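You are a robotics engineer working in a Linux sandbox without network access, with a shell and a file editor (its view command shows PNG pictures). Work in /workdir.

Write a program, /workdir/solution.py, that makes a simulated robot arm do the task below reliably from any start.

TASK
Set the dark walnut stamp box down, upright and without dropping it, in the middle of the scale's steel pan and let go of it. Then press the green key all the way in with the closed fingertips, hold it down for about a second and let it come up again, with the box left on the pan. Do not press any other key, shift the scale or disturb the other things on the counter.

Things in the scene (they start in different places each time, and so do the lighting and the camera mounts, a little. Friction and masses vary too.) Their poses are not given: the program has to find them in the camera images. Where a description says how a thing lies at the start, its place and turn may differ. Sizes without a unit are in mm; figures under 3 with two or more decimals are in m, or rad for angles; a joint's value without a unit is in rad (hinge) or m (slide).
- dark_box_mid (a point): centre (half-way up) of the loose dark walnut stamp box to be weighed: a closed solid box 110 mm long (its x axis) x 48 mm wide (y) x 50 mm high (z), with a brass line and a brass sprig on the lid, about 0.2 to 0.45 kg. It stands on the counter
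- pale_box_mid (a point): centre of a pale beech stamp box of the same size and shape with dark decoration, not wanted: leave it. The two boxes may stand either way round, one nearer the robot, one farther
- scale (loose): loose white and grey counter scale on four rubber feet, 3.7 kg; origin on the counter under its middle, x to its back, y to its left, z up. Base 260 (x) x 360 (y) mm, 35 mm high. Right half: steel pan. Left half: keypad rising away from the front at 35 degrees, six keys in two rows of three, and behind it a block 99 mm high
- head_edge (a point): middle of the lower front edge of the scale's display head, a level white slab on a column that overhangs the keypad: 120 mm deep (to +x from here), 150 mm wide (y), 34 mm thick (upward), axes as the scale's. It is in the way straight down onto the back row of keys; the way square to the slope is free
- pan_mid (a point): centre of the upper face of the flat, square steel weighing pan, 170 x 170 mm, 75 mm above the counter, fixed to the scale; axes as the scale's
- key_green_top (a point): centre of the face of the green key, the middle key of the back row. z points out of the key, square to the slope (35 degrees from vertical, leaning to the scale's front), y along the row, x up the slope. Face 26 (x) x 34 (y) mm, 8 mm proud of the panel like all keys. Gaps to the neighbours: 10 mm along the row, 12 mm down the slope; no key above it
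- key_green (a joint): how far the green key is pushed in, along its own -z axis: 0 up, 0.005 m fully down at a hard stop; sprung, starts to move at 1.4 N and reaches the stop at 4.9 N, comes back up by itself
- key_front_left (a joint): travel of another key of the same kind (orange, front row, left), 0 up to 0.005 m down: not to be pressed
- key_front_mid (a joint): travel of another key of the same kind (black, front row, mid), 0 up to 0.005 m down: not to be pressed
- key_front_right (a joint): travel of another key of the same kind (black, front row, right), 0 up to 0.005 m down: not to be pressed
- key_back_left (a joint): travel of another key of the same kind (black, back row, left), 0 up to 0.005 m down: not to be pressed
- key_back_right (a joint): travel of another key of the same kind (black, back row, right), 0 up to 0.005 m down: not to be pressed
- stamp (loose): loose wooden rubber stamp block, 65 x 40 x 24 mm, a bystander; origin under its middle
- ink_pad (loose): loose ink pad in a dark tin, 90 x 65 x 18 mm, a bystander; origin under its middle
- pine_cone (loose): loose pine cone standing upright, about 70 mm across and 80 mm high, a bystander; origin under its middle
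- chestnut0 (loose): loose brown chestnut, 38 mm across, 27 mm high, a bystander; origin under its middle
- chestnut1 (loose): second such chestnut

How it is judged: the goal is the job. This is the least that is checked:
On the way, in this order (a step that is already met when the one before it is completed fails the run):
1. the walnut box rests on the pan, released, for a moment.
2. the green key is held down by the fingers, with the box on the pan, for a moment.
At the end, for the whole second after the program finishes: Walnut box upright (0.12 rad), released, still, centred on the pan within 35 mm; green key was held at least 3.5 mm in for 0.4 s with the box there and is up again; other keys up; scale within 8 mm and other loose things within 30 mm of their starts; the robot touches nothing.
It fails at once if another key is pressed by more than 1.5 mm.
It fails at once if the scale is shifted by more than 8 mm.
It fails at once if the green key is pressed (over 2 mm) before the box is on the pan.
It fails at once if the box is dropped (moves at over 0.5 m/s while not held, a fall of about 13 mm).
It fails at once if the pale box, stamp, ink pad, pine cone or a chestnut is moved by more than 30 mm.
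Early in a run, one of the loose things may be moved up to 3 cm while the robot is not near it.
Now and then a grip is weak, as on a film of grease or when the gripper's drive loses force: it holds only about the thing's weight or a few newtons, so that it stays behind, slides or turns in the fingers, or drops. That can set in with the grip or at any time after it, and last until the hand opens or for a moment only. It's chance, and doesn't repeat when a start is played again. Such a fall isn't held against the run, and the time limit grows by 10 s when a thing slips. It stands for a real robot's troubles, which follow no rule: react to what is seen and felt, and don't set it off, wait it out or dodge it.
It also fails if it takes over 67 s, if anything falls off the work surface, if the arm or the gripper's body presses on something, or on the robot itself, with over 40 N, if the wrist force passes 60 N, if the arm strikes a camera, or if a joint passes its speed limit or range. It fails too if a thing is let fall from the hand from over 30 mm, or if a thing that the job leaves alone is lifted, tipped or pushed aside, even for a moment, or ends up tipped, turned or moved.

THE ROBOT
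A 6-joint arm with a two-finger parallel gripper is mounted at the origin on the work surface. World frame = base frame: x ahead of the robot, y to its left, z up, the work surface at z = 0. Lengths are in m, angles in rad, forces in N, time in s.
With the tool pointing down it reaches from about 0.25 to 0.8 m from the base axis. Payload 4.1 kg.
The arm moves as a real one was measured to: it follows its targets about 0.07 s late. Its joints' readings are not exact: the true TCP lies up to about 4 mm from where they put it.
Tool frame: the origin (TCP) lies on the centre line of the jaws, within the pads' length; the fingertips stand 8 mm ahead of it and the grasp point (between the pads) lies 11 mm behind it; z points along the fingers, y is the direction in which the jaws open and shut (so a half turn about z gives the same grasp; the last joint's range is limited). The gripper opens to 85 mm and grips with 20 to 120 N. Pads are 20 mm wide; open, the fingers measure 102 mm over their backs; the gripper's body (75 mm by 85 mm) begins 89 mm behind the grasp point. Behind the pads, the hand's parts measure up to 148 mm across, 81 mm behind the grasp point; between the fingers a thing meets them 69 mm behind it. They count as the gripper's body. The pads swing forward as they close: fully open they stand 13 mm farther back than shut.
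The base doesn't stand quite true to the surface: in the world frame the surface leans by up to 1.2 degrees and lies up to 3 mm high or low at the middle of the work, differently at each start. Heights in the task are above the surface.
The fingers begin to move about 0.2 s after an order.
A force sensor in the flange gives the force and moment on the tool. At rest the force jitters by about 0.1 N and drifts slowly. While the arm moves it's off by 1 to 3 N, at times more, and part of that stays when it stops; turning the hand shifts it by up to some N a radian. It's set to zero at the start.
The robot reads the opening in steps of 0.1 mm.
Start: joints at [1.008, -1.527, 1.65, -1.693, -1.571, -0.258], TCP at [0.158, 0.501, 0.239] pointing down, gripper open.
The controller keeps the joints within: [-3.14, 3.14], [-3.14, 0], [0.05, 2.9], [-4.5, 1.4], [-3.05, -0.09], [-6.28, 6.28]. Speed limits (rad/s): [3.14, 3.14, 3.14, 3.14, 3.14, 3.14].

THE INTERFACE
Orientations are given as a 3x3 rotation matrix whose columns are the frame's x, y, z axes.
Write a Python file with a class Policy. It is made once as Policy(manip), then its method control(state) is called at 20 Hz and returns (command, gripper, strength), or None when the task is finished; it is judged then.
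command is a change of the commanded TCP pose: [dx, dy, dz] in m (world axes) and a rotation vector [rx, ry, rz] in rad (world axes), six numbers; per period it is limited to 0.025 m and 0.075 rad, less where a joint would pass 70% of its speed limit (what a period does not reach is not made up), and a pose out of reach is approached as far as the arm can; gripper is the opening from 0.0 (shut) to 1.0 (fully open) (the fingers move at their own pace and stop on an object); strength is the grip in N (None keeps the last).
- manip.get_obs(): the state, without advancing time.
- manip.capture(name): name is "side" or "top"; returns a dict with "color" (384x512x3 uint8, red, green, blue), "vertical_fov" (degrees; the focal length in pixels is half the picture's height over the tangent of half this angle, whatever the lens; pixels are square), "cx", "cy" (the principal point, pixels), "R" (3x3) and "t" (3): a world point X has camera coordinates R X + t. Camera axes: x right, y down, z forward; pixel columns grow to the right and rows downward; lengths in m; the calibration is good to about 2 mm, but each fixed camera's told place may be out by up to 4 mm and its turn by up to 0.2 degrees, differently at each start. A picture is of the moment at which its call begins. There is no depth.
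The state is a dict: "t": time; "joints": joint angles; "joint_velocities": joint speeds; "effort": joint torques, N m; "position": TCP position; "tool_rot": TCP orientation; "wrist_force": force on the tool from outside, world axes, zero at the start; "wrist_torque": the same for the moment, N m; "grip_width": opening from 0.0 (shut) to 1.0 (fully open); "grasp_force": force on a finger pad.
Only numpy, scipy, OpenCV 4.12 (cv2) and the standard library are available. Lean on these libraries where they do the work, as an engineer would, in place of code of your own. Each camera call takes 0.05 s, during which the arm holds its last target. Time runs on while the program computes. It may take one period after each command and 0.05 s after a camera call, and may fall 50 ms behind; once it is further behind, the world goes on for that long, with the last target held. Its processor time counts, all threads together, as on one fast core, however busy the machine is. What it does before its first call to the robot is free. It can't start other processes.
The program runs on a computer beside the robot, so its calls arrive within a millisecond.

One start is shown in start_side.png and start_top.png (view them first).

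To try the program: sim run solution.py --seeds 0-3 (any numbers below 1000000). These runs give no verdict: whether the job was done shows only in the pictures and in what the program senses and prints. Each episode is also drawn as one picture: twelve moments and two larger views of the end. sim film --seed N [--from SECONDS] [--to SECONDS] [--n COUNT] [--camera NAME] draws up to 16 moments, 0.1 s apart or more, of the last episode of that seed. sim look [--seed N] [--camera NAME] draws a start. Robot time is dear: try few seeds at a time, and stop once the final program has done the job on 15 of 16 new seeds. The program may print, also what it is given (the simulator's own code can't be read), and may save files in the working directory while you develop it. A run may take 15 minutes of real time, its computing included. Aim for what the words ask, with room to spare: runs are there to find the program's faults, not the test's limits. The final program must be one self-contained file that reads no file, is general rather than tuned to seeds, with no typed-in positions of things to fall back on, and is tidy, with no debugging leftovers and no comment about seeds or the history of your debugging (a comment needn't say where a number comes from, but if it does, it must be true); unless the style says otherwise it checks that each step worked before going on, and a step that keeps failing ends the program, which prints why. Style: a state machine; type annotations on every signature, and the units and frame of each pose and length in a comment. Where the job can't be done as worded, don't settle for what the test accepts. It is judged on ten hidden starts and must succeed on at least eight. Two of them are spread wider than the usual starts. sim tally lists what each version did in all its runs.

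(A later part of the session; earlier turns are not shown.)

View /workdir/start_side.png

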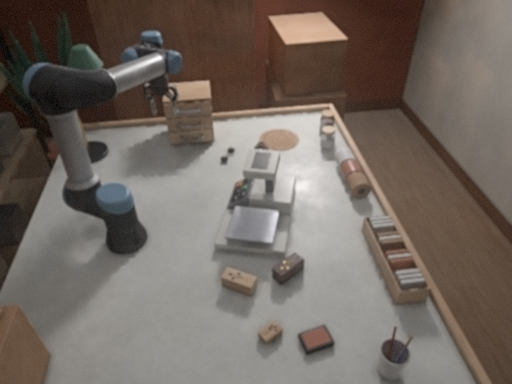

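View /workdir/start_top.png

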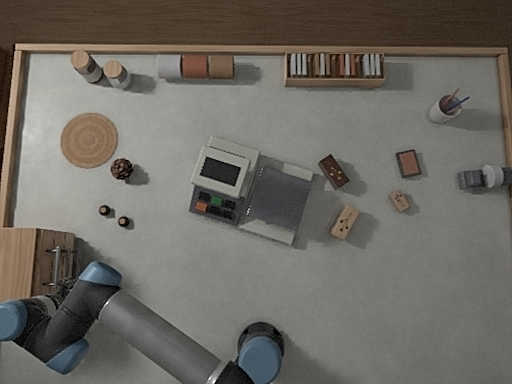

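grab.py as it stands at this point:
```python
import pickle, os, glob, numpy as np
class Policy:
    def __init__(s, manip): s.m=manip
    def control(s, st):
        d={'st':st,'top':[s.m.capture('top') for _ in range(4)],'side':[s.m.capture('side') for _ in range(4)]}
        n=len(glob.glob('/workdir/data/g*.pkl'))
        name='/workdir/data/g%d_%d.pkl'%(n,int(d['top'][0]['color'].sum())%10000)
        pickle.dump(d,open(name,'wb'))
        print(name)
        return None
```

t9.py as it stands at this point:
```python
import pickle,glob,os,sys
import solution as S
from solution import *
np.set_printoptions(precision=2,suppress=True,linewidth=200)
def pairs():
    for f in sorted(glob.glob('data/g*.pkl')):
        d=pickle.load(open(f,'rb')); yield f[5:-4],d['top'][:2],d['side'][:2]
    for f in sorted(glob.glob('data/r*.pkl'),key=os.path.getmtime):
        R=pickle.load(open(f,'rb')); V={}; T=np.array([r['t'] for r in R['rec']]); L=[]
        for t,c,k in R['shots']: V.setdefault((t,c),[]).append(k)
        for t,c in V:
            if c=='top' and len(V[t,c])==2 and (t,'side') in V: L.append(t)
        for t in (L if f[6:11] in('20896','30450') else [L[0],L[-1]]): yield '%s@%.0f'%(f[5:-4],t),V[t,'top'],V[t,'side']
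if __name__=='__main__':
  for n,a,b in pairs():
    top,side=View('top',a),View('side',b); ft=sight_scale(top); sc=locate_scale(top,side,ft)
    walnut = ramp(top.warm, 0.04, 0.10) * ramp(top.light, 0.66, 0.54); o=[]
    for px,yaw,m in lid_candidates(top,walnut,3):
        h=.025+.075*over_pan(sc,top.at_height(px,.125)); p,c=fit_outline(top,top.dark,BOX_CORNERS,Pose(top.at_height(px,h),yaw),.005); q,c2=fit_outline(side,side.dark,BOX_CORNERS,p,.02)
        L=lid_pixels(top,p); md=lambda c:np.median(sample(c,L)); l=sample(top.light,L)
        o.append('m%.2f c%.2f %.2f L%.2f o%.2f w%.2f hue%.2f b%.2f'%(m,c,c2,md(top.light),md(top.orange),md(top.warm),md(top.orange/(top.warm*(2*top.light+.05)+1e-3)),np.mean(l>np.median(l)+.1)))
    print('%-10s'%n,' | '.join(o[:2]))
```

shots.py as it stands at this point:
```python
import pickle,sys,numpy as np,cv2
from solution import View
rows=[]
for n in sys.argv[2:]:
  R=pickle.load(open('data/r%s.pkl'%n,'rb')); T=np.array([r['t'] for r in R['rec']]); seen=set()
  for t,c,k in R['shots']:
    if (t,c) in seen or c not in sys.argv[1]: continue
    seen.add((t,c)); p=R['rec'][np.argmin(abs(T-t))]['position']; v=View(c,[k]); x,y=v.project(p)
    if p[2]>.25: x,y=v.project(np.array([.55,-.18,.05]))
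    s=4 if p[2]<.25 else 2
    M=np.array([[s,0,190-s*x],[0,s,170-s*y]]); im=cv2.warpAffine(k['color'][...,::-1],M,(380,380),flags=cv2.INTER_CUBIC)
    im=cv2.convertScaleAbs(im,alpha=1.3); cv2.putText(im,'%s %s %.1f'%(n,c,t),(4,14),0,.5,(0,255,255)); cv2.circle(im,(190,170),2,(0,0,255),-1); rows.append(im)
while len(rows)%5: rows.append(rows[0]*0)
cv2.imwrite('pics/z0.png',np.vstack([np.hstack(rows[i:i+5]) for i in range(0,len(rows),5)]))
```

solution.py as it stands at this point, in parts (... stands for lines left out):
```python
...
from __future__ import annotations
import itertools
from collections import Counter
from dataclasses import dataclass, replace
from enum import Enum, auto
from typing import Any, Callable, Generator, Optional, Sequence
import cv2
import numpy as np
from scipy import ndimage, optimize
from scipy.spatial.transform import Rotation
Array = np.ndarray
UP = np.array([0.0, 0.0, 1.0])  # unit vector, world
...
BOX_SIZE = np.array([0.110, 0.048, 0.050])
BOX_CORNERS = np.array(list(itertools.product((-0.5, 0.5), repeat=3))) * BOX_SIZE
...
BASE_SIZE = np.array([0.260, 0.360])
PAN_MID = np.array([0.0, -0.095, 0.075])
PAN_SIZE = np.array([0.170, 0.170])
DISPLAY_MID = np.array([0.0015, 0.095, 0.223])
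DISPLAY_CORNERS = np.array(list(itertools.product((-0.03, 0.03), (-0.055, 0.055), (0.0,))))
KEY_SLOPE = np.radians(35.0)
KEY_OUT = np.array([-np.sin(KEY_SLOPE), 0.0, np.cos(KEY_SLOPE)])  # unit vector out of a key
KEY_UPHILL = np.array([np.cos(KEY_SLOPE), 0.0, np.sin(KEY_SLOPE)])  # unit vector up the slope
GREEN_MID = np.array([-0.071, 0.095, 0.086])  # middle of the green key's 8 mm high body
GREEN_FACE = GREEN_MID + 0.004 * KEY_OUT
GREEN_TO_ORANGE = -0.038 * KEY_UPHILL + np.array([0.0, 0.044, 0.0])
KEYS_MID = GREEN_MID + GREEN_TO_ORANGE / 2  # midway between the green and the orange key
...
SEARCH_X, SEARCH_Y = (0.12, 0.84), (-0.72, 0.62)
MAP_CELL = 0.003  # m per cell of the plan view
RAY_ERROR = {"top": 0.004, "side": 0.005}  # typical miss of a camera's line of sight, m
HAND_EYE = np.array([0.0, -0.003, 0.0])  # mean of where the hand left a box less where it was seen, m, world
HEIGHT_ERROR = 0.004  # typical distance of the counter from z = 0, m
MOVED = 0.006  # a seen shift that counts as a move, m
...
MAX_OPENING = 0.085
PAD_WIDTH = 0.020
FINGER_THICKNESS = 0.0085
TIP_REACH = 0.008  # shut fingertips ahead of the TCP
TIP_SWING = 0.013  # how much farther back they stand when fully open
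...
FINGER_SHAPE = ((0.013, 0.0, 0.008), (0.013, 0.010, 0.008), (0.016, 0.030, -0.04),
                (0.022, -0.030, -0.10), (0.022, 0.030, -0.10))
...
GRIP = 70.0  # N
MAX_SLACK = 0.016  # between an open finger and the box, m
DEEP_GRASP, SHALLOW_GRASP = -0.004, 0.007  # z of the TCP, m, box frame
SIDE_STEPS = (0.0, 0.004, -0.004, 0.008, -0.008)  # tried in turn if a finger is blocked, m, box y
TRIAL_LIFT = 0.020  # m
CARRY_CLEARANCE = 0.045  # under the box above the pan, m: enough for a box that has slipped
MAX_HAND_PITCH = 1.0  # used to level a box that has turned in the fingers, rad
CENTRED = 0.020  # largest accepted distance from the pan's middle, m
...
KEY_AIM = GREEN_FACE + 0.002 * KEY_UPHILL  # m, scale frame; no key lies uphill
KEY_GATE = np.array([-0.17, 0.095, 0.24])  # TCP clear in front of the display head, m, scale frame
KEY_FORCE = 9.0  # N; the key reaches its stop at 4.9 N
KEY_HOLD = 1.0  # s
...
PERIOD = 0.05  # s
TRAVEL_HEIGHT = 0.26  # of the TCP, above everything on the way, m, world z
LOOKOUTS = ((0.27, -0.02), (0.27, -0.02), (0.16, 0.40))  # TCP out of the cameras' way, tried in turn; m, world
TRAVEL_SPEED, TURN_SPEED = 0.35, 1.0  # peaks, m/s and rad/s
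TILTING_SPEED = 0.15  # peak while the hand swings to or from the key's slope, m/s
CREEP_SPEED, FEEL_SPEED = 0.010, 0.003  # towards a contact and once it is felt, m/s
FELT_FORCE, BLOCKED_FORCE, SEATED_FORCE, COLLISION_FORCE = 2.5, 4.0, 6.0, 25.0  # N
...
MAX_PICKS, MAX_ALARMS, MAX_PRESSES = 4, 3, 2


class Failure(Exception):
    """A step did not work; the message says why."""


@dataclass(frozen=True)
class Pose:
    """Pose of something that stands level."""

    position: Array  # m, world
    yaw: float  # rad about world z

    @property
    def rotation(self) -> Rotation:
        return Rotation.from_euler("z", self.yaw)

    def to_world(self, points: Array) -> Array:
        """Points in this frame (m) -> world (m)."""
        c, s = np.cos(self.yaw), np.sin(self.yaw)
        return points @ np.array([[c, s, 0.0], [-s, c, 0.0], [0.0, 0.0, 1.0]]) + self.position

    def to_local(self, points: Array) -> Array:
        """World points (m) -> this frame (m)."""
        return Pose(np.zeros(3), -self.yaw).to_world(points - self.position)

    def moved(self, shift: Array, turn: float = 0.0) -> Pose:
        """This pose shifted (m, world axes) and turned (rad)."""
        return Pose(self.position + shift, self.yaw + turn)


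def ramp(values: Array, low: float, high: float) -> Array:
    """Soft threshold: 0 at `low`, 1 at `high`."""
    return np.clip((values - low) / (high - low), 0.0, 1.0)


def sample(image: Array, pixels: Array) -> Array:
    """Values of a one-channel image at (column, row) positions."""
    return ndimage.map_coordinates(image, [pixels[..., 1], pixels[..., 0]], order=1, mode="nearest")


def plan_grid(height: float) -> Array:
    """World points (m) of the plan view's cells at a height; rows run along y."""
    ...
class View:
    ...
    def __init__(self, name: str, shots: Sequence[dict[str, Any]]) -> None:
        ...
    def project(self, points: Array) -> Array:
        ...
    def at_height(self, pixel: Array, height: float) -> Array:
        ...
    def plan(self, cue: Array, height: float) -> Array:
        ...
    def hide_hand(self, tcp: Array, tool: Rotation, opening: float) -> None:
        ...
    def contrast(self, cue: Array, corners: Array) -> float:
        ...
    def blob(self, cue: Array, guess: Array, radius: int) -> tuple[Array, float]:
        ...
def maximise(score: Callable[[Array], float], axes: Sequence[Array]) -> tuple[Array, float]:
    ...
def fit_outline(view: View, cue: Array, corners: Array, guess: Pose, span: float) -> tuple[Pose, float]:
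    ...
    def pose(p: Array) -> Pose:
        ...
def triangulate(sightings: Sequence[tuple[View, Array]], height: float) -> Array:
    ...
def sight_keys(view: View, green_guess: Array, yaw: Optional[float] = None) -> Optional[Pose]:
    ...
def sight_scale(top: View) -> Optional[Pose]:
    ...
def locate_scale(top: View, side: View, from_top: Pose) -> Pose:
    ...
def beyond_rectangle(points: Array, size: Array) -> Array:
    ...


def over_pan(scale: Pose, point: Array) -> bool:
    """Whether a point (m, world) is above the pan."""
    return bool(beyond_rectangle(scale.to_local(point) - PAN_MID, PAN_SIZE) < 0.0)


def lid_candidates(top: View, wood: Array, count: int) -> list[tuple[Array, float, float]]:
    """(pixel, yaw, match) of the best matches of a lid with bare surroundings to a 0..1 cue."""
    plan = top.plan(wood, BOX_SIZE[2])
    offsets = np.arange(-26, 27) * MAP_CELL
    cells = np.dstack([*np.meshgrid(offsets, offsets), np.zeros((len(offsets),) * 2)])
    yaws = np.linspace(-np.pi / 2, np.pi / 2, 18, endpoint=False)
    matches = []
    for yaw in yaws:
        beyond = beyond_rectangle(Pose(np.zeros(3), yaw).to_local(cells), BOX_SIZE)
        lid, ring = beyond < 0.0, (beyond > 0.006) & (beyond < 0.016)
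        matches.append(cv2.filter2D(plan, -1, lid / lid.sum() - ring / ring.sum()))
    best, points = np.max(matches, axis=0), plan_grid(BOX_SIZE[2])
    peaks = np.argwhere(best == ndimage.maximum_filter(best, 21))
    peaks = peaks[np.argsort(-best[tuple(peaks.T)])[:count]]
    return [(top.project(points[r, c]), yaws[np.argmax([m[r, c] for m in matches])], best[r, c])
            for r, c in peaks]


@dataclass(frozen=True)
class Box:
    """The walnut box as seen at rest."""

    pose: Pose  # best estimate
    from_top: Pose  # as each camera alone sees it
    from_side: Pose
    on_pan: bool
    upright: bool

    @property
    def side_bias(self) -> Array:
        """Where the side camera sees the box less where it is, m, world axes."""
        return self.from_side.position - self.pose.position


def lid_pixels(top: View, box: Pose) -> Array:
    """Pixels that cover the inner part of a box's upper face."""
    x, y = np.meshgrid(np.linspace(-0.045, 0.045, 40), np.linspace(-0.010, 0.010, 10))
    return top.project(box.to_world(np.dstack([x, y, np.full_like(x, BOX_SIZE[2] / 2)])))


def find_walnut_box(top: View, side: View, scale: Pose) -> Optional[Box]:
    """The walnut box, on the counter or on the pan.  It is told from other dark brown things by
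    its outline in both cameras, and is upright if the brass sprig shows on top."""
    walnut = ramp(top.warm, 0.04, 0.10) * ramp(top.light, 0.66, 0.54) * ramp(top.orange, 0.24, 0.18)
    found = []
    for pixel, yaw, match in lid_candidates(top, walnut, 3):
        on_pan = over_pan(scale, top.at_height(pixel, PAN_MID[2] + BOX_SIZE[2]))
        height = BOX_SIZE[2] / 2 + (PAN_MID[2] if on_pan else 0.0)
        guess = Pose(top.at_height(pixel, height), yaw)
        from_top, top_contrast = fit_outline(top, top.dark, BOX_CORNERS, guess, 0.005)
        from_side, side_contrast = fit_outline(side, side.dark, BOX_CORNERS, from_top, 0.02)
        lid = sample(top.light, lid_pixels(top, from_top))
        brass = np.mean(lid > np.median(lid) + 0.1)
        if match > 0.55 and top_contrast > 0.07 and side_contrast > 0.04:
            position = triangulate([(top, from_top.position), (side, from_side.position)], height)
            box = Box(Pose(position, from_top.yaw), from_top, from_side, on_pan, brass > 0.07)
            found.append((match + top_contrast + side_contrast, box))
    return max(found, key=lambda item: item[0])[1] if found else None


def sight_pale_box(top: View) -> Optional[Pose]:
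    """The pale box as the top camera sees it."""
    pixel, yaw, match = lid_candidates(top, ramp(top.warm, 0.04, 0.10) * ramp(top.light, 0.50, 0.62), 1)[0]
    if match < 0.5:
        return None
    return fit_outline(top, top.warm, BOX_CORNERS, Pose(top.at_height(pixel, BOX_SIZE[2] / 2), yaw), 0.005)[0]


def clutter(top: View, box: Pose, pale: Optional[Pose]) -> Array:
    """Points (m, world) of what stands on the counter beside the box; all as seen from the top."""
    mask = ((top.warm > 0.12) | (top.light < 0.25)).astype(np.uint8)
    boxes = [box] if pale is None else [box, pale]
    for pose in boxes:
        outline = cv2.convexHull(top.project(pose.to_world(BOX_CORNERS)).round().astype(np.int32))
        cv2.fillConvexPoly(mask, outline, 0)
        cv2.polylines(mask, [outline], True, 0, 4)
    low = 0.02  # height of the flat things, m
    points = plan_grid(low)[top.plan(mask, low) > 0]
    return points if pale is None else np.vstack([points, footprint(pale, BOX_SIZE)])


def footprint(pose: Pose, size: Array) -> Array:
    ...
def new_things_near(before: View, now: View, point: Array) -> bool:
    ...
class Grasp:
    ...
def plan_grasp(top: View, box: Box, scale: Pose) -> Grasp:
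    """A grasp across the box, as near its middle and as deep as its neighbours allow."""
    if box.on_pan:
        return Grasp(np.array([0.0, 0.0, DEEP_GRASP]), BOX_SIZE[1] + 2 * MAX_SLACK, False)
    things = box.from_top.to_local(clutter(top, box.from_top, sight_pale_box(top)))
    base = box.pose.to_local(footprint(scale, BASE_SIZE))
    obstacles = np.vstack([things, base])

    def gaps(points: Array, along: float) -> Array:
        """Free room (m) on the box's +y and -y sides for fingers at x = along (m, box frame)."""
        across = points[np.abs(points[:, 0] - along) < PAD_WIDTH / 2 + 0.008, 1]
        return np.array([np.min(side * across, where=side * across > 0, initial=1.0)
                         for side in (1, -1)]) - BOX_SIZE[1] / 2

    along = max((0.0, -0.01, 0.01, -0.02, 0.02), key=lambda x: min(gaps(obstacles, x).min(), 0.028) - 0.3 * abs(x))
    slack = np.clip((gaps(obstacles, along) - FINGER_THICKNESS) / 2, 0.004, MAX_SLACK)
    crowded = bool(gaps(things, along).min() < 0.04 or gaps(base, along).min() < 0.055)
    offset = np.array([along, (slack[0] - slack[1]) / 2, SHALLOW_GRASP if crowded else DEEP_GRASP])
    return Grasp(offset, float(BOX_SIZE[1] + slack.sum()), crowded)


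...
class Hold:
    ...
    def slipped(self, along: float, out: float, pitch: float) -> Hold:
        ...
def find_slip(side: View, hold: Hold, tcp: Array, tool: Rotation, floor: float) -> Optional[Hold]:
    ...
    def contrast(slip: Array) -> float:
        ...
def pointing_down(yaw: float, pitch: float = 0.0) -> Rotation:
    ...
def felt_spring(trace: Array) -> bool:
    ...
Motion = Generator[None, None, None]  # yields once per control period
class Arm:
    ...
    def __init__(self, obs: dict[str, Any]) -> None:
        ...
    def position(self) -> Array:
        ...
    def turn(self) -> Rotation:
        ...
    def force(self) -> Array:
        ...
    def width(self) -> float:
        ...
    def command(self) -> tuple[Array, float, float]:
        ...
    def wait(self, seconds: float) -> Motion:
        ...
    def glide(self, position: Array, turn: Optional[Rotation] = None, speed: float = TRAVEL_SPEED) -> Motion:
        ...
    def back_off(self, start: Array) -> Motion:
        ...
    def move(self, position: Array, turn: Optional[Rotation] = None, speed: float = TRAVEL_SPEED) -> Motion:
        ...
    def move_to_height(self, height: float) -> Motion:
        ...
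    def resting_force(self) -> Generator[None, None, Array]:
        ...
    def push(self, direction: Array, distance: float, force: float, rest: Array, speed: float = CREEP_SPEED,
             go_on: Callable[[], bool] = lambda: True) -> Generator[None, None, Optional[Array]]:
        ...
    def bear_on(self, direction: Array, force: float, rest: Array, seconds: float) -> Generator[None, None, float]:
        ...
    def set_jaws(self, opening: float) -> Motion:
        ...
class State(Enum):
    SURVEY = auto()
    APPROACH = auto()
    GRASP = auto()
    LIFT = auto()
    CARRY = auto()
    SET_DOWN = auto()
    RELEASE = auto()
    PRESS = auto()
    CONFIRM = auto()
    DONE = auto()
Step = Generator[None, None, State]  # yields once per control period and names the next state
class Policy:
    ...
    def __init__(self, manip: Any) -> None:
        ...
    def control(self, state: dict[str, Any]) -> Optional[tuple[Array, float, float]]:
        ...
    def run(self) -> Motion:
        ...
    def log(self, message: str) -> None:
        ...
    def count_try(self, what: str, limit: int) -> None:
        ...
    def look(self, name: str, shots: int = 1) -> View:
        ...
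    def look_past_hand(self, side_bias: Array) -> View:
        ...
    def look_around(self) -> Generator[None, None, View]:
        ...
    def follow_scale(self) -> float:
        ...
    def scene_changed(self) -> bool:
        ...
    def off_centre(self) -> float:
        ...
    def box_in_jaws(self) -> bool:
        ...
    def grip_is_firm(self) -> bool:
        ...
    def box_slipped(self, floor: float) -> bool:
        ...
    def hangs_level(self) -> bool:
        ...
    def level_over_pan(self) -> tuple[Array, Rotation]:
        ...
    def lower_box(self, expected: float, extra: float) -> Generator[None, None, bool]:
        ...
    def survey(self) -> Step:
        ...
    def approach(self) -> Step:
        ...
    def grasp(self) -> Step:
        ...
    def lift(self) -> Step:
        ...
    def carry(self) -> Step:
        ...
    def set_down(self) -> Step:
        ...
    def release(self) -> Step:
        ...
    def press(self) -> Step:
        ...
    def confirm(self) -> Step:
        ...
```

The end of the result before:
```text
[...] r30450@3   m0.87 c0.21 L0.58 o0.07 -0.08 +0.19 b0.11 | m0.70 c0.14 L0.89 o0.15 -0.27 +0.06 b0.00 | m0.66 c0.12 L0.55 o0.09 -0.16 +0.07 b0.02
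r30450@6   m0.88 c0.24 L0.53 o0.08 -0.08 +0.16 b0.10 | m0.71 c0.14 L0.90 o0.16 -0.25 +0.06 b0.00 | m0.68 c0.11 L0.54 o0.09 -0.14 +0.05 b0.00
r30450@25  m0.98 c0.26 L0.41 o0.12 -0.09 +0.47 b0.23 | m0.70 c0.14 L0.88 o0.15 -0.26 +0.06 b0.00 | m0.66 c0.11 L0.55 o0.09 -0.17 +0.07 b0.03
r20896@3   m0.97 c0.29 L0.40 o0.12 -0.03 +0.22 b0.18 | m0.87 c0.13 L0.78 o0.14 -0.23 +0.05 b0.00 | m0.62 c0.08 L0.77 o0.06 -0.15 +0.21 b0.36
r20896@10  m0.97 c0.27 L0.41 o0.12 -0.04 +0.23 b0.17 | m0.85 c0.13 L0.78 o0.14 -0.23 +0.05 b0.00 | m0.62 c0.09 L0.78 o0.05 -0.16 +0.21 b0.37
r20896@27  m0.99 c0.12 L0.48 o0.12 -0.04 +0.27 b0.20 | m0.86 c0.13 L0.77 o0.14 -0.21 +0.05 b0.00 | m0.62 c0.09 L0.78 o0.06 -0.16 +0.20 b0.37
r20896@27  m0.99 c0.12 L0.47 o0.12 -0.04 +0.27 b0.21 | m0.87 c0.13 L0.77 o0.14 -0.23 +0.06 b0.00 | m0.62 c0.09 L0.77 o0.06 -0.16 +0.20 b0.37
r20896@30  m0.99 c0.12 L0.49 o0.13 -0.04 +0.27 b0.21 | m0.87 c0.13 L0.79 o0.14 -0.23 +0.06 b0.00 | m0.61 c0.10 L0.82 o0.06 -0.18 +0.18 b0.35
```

```bash
cd /workdir; python3 - <<'E'
s=open('solution.py').read()
def rep(a,b):
    global s
    assert s.count(a)==1,(a,s.count(a)); s=s.replace(a,b)
def between(a,b,new):
    global s
    i=s.index(a); j=s.index(b,i); s=s[:i]+new+s[j:]
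between("def lid_candidates","    offsets = np","""def match_lids(top: View, count: int) -> list[tuple[Array, float, float]]:
    \"\"\"(pixel, yaw, match) of the places that look most like a wooden lid with bare surroundings.\"\"\"
    plan = top.plan(ramp(top.warm, 0.03, 0.08) * ramp(top.orange, 0.26, 0.19), BOX_SIZE[2])  # wood, but not ink
""")
rep('''@dataclass(frozen=True)
class Box:''','''@dataclass(frozen=True)
class Lid:
    """The upper face of something shaped like a stamp box, as the top camera sees it."""

    box: Pose
    match: float  # of its shape, 1 at best
    light: float  # of its wood, 1 for the counter
    dark_marks: float  # how much darker and lighter than the wood its decoration is
    bright_marks: float

    @property
    def is_beech(self) -> bool:
        return self.dark_marks > max(0.12, 1.5 * self.bright_marks)


def find_lids(top: View, scale: Pose) -> list[Lid]:
    """Box-shaped wooden things on the counter or the pan, best match first."""
    x, y = np.meshgrid(np.linspace(-0.045, 0.045, 40), np.linspace(-0.010, 0.010, 10))
    inner_face = np.dstack([x, y, np.full_like(x, BOX_SIZE[2] / 2)])  # m, box frame
    lids = []
    for pixel, yaw, match in match_lids(top, 4):
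        on_pan = over_pan(scale, top.at_height(pixel, PAN_MID[2] + BOX_SIZE[2]))
        guess = Pose(top.at_height(pixel, BOX_SIZE[2] / 2 + (PAN_MID[2] if on_pan else 0.0)), yaw)
        box, _ = fit_outline(top, top.brown, BOX_CORNERS, guess, 0.01)
        low, light, high = np.percentile(sample(top.light, top.project(box.to_world(inner_face))), (5, 50, 95))
        lids.append(Lid(box, match, light, light - low, high - light))
    return lids


@dataclass(frozen=True)
class Box:''')
rep("    on_pan: bool\n    upright: bool\n","    on_pan: bool\n    upright: bool\n    pale_twin: Optional[Pose]  # the beech box, as the top camera sees it\n")
between("def lid_pixels","def clutter",'''def find_walnut_box(top: View, side: View, scale: Pose) -> Optional[Box]:
    """The dark box without dark decoration.  It is upright if the brass sprig shows on top."""
    lids = find_lids(top, scale)
    walnut = next((lid for lid in lids if lid.match > 0.72 and lid.light < 0.72 and not lid.is_beech), None)
    if walnut is None:
        return None
    pale = next((lid.box for lid in lids if lid.match > 0.6 and lid.light > walnut.light + 0.15 and lid.is_beech), None)
    from_top = walnut.box
    from_side, _ = fit_outline(side, side.dark, BOX_CORNERS, from_top, 0.02)
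    height = from_top.position[2]
    position = triangulate([(top, from_top.position), (side, from_side.position)], height)
    return Box(Pose(position, from_top.yaw), from_top, from_side, height > PAN_MID[2], walnut.bright_marks > 0.08, pale)


''')
rep("clutter(top, box.from_top, sight_pale_box(top))","clutter(top, box.from_top, box.pale_twin)")
open('solution.py','w').write(s)
E
awk 'length>120' solution.py; sim run grab.py --seeds 100-131 | grep -c pkl
cat > t11.py <<'E'
from t9 import *
tiles=[]; rows=[]
for n,a,b in pairs():
    top,side=View('top',a),View('side',b); ft=sight_scale(top)
    if ft is None: print(n,'NO SCALE'); continue
    sc=locate_scale(top,side,ft); bx=find_walnut_box(top,side,sc)
    if bx is None: print(n,'NO BOX',find_lids(top,sc)); continue
    L=find_lids(top,sc); w=[l for l in L if np.allclose(l.box.position,bx.from_top.position)][0]
    gs=top.blob(top.green,ft.to_world(GREEN_MID),3)[1]; dc=fit_outline(top,top.dark,DISPLAY_CORNERS,Pose(ft.to_world(DISPLAY_MID),ft.yaw),.015)[1]
    k=sight_keys(side,ft.to_world(GREEN_MID),ft.yaw); p=plan_grasp(top,bx,sc)
    d2=fit_outline(top,top.dark,BOX_CORNERS,bx.from_top,.005)[0]
    rows.append([w.match,w.light,w.dark_marks,w.bright_marks,gs,dc,np.linalg.norm(bx.side_bias)*1e3,np.linalg.norm(d2.position-bx.from_top.position)*1e3,abs(bx.from_side.yaw-bx.from_top.yaw),sc.yaw,*sc.position[:2],p.opening*1e3])
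    if k is None or bx.pale_twin is None or not bx.upright or p.opening<.068 or rows[-1][7]>2: print(n,'sidekeys',k is not None,'pale',bx.pale_twin is not None,'up',bx.upright,p,rows[-1][7])
    if n[0]=='g' and int(n[1:].split('_')[0])>15:
        im=cv2.resize(a[0]['color'][90:290,130:450,::-1],None,fx=1.25,fy=1.25); im=cv2.convertScaleAbs(im,alpha=1.3)
        def dr(P,c): cv2.polylines(im,[cv2.convexHull(((top.project(P)-[130,90]+.5)*1.25-.5).round().astype('i4'))],True,c)
        dr(bx.from_top.to_world(BOX_CORNERS),(0,255,0)); dr(footprint(Pose(ft.to_world(PAN_MID),ft.yaw),PAN_SIZE),(0,0,255))
        if bx.pale_twin: dr(bx.pale_twin.to_world(BOX_CORNERS),(255,0,0))
        tiles.append(im)
print('match light dark bright green disp bias dfit dyaw yaw x y open');print(np.min(rows,0));print(np.max(rows,0))
tiles+=[tiles[0]*0]*(-len(tiles)%5)
cv2.imwrite('pics/z0.png',np.vstack([np.hstack(tiles[i:i+5]) for i in range(0,len(tiles),5)]))
E
python3 t11.py
```

View /workdir/pics/z0.png

```text
32
r95424@43 sidekeys True pale True up True Grasp(offset=array([ 0.,  0., -0.]), opening=np.float64(0.08), crowded=False) 2.016748888209861
r73606@23 sidekeys True pale True up False Grasp(offset=array([ 0.,  0., -0.]), opening=0.08, crowded=False) 0.17146948605200074
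r20896@27 sidekeys True pale True up True Grasp(offset=array([ 0.,  0., -0.]), opening=np.float64(0.08), crowded=False) 4.972462380107599
r20896@27 sidekeys True pale True up True Grasp(offset=array([ 0.,  0., -0.]), opening=np.float64(0.08), crowded=False) 6.2404626007780095
r20896@30 sidekeys True pale True up True Grasp(offset=array([ 0.,  0., -0.]), opening=np.float64(0.08), crowded=False) 5.540750279088166
match light dark bright green disp bias dfit dyaw yaw x y open
[ 0.8   0.21  0.03  0.03  0.11  0.32  0.74  0.    0.   -0.46  0.48 -0.01 77.04]
[ 0.99  0.58  0.12  0.47  0.31  0.55 16.94  6.24  0.32  0.49  0.7   0.24 80.  ]
```

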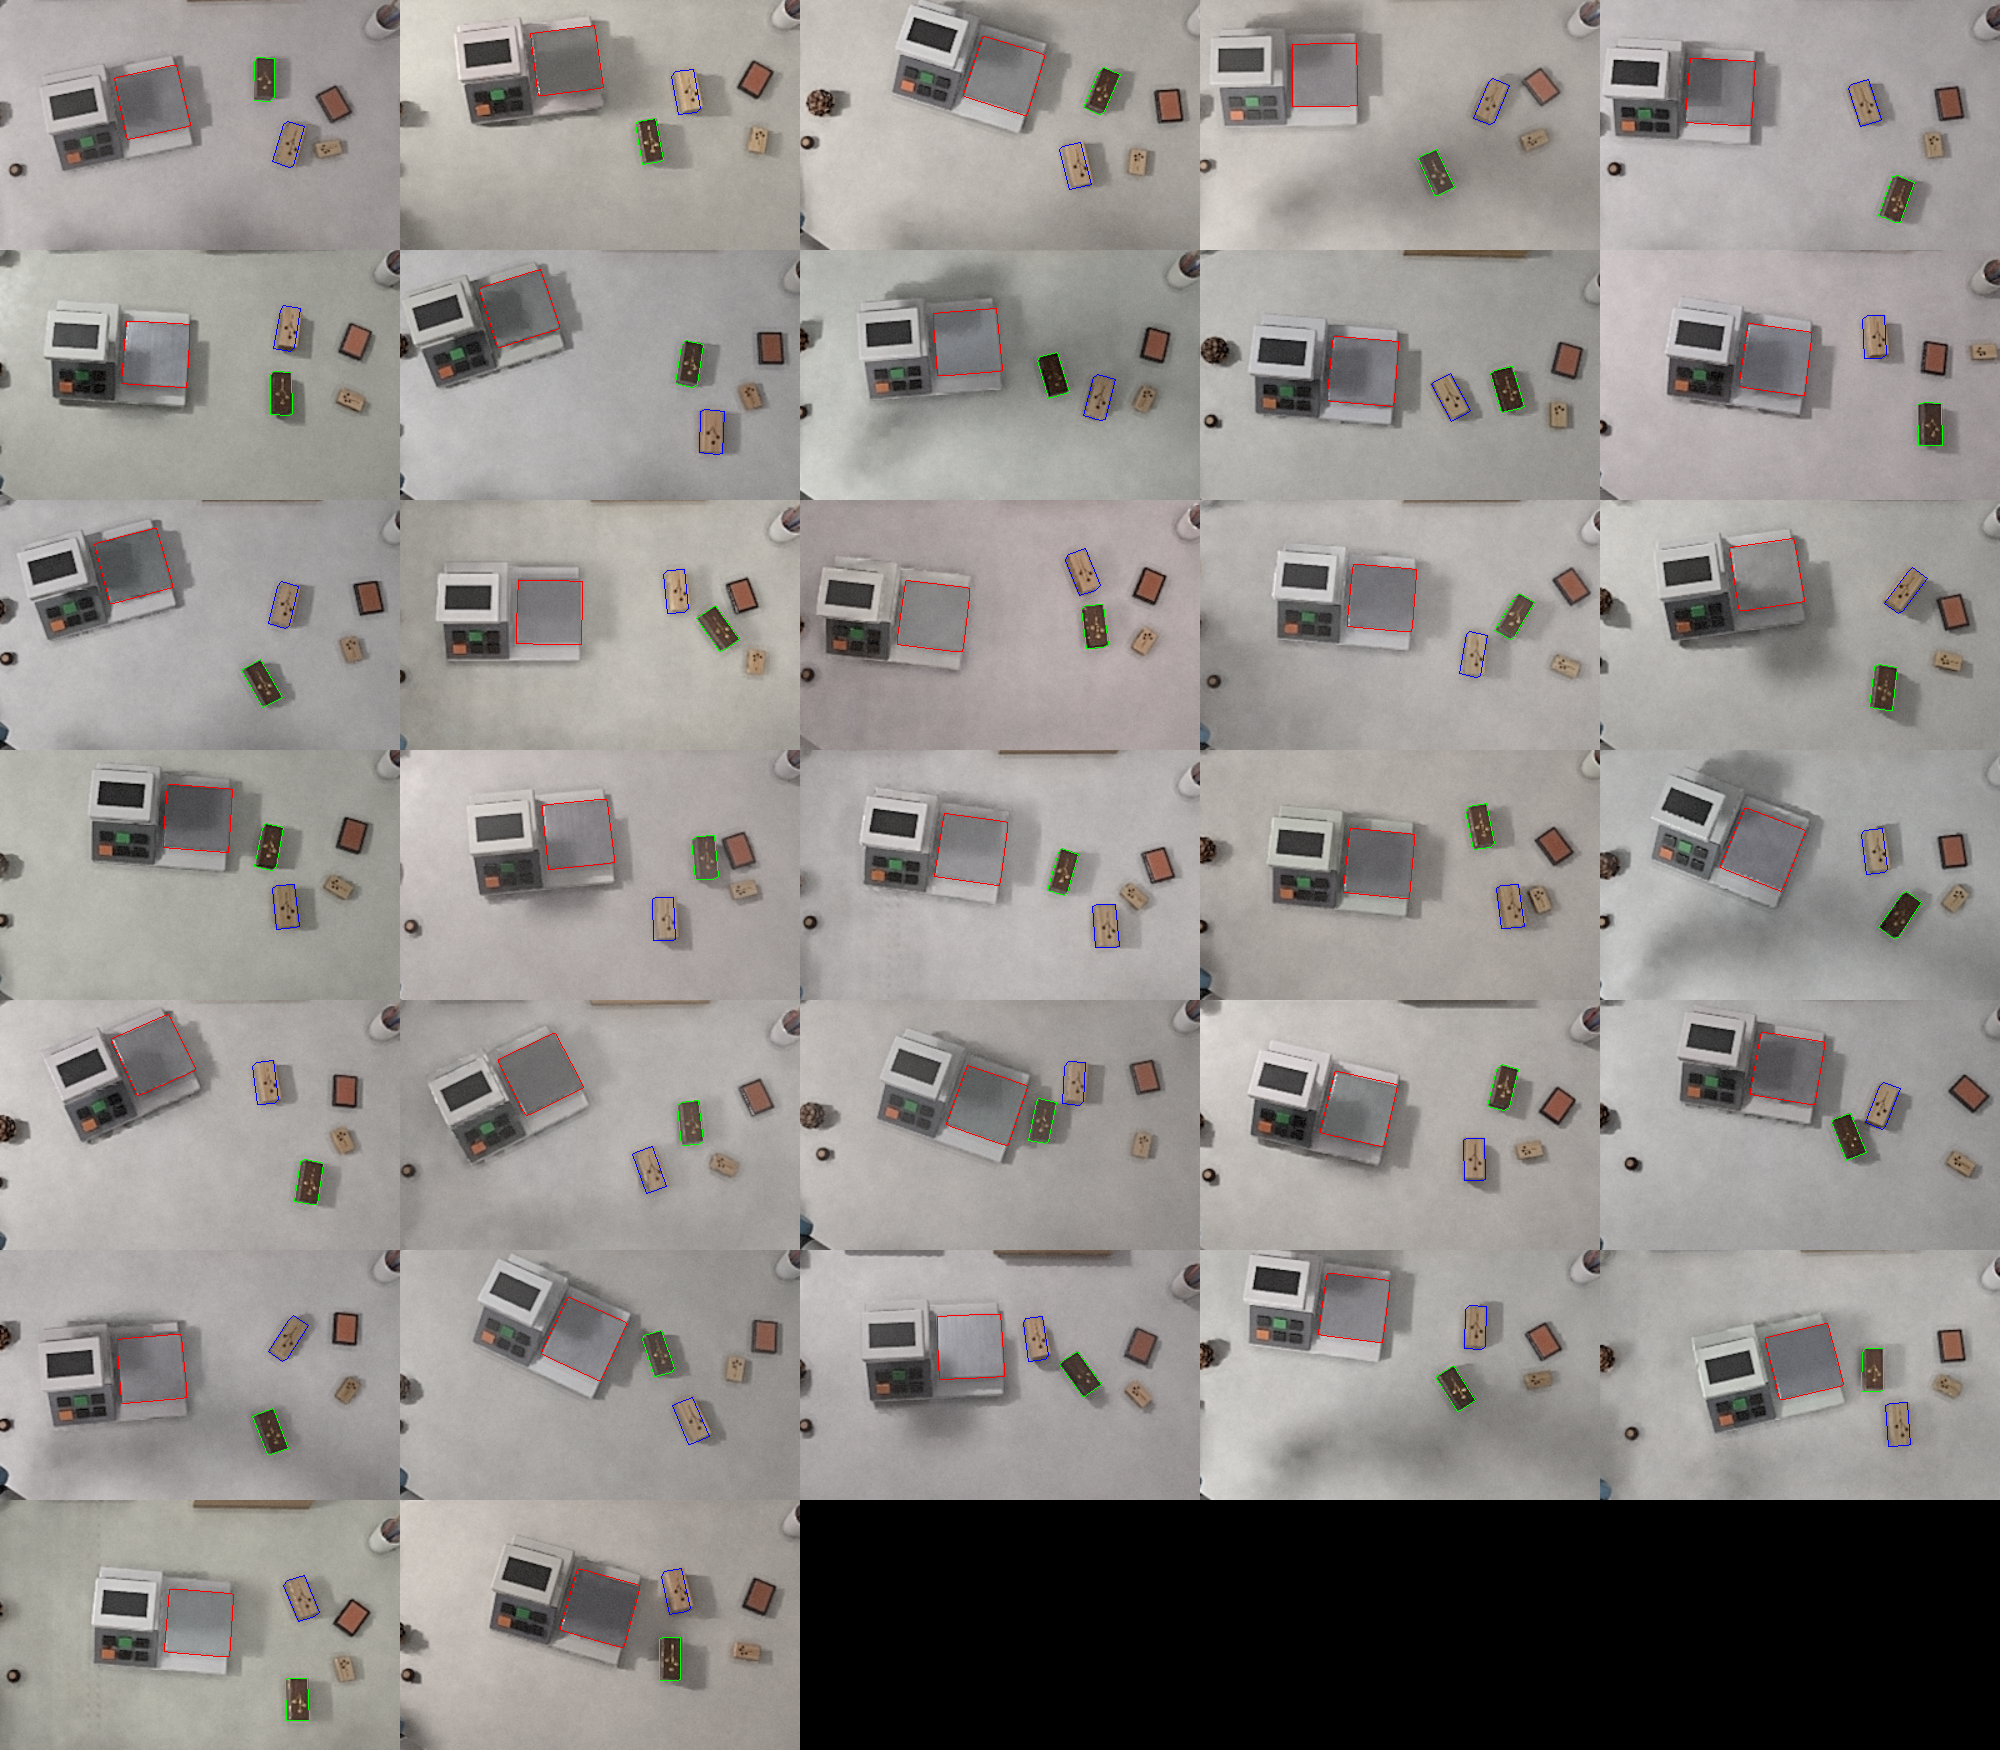

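```bash
cd /workdir; python3 - <<'E'
s=open('solution.py').read()
def between(a,b,new):
    global s
    i=s.index(a); j=s.index(b,i); s=s[:i]+new+s[j:]
between("    pale = next(","def clutter",'''    beech = next((lid for lid in lids if lid.match > 0.6 and lid.light > walnut.light + 0.15 and lid.is_beech), None)
    pale = None if beech is None else fit_outline(top, top.warm, BOX_CORNERS, beech.box, 0.01)[0]
    from_top = walnut.box
    from_side, _ = fit_outline(side, side.dark, BOX_CORNERS, from_top, 0.02)
    height = from_top.position[2]
    position = triangulate([(top, from_top.position), (side, from_side.position)], height)
    return Box(Pose(position, from_top.yaw), from_top, from_side, on_pan=height > PAN_MID[2],
               upright=walnut.bright_marks > 0.17 * walnut.light, pale_twin=pale)


''')
open('solution.py','w').write(s)
s=open('t11.py').read().replace("p.opening<.068 or rows[-1][7]>2: print(n,","p.crowded or w.bright_marks/w.light<.33: print(n,'%.2f'%(w.bright_marks/w.light),(1e3*p.offset).round(),bx.pose.position,").replace(",p,rows[-1][7])",",p.opening,'scalegap %.0f'%(1e3*beyond_rectangle(sc.to_local(footprint(bx.pose,BOX_SIZE)),BASE_SIZE).min()))"); open('t11.py','w').write(s)
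E
python3 t11.py; ls -l --time-style=full-iso data/g*.pkl | awk '{print $7,$9}' | sort | tail -32 | tr '\n' ' '
```

```text
g10_7571 0.96 [ 0. -1.  7.] [ 0.67 -0.21  0.03] sidekeys True pale True up True 0.07706272703740695 scalegap 25
g14_5079 0.80 [0. 2. 7.] [ 0.5  -0.25  0.02] sidekeys True pale True up True 0.07534451181496346 scalegap 37
g32_6400 0.24 [ 0.  0. -4.] [ 0.53 -0.37  0.02] sidekeys True pale True up True 0.08 scalegap 222
g38_6113 0.53 [0. 0. 7.] [ 0.5  -0.2   0.02] sidekeys True pale True up True 0.08 scalegap 43
g8_6736 0.74 [ 0. -3.  7.] [ 0.55 -0.42  0.02] sidekeys True pale True up True 0.07494427456079814 scalegap 388
r53803@3 0.75 [ 0. -3.  7.] [ 0.55 -0.42  0.02] sidekeys True pale True up True 0.0748866794203657 scalegap 388
r91708@3 0.82 [0. 2. 7.] [ 0.5  -0.25  0.02] sidekeys True pale True up True 0.07562506984297548 scalegap 37
r37370@3 0.92 [ 0. -1.  7.] [ 0.67 -0.21  0.03] sidekeys True pale True up True 0.07703644703670319 scalegap 25
r73606@23 0.06 [ 0.  0. -4.] [ 0.33 -0.22  0.03] sidekeys True pale True up False 0.08 scalegap 253
r30450@6 0.31 [ 0.  0. -4.] [ 0.41 -0.39  0.02] sidekeys True pale True up True 0.08 scalegap 236
match light dark bright green disp bias dfit dyaw yaw x y open
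[ 0.8   0.21  0.03  0.03  0.11  0.32  0.74  0.    0.   -0.46  0.48 -0.01 74.89]
[ 0.99  0.58  0.12  0.47  0.31  0.55 16.94  6.24  0.32  0.49  0.7   0.24 80.  ]
06:02:42.010342978 data/g16_8145.pkl 06:02:42.117328499 data/g17_910.pkl 06:02:42.118342982 data/g18_8075.pkl 06:02:42.382342993 data/g19_9587.pkl 06:02:46.334343160 data/g20_7317.pkl 06:02:46.342343160 data/g21_6431.pkl 06:02:46.561555548 data/g22_6862.pkl 06:02:46.896949208 data/g23_505.pkl 06:02:50.286343327 data/g24_5945.pkl 06:02:50.518343336 data/g25_7112.pkl 06:02:51.162343364 data/g26_8174.pkl 06:02:51.536989097 data/g27_4018.pkl 06:02:54.630343510 data/g28_9555.pkl 06:02:54.990343525 data/g29_7963.pkl 06:02:55.788097748 data/g30_7071.pkl 06:02:56.454865004 data/g31_9057.pkl 06:02:58.910343690 data/g32_6400.pkl 06:02:59.895972936 data/g33_9841.pkl 06:03:00.132843335 data/g34_8561.pkl 06:03:00.736849487 data/g35_4884.pkl 06:03:03.430343881 data/g36_4719.pkl 06:03:04.378343921 data/g37_5412.pkl 06:03:04.587521681 data/g38_6113.pkl 06:03:05.381899110 data/g39_3984.pkl 06:03:08.058344076 data/g40_1018.pkl 06:03:08.726344104 data/g41_9596.pkl 06:03:08.738344105 data/g42_3122.pkl 06:03:10.119601098 data/g43_2951.pkl 06:03:12.329953479 data/g44_5628.pkl 06:03:12.942344282 data/g45_679.pkl 06:03:13.450344304 data/g46_2798.pkl 06:03:14.268305846 data/g47_9821.pkl
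```

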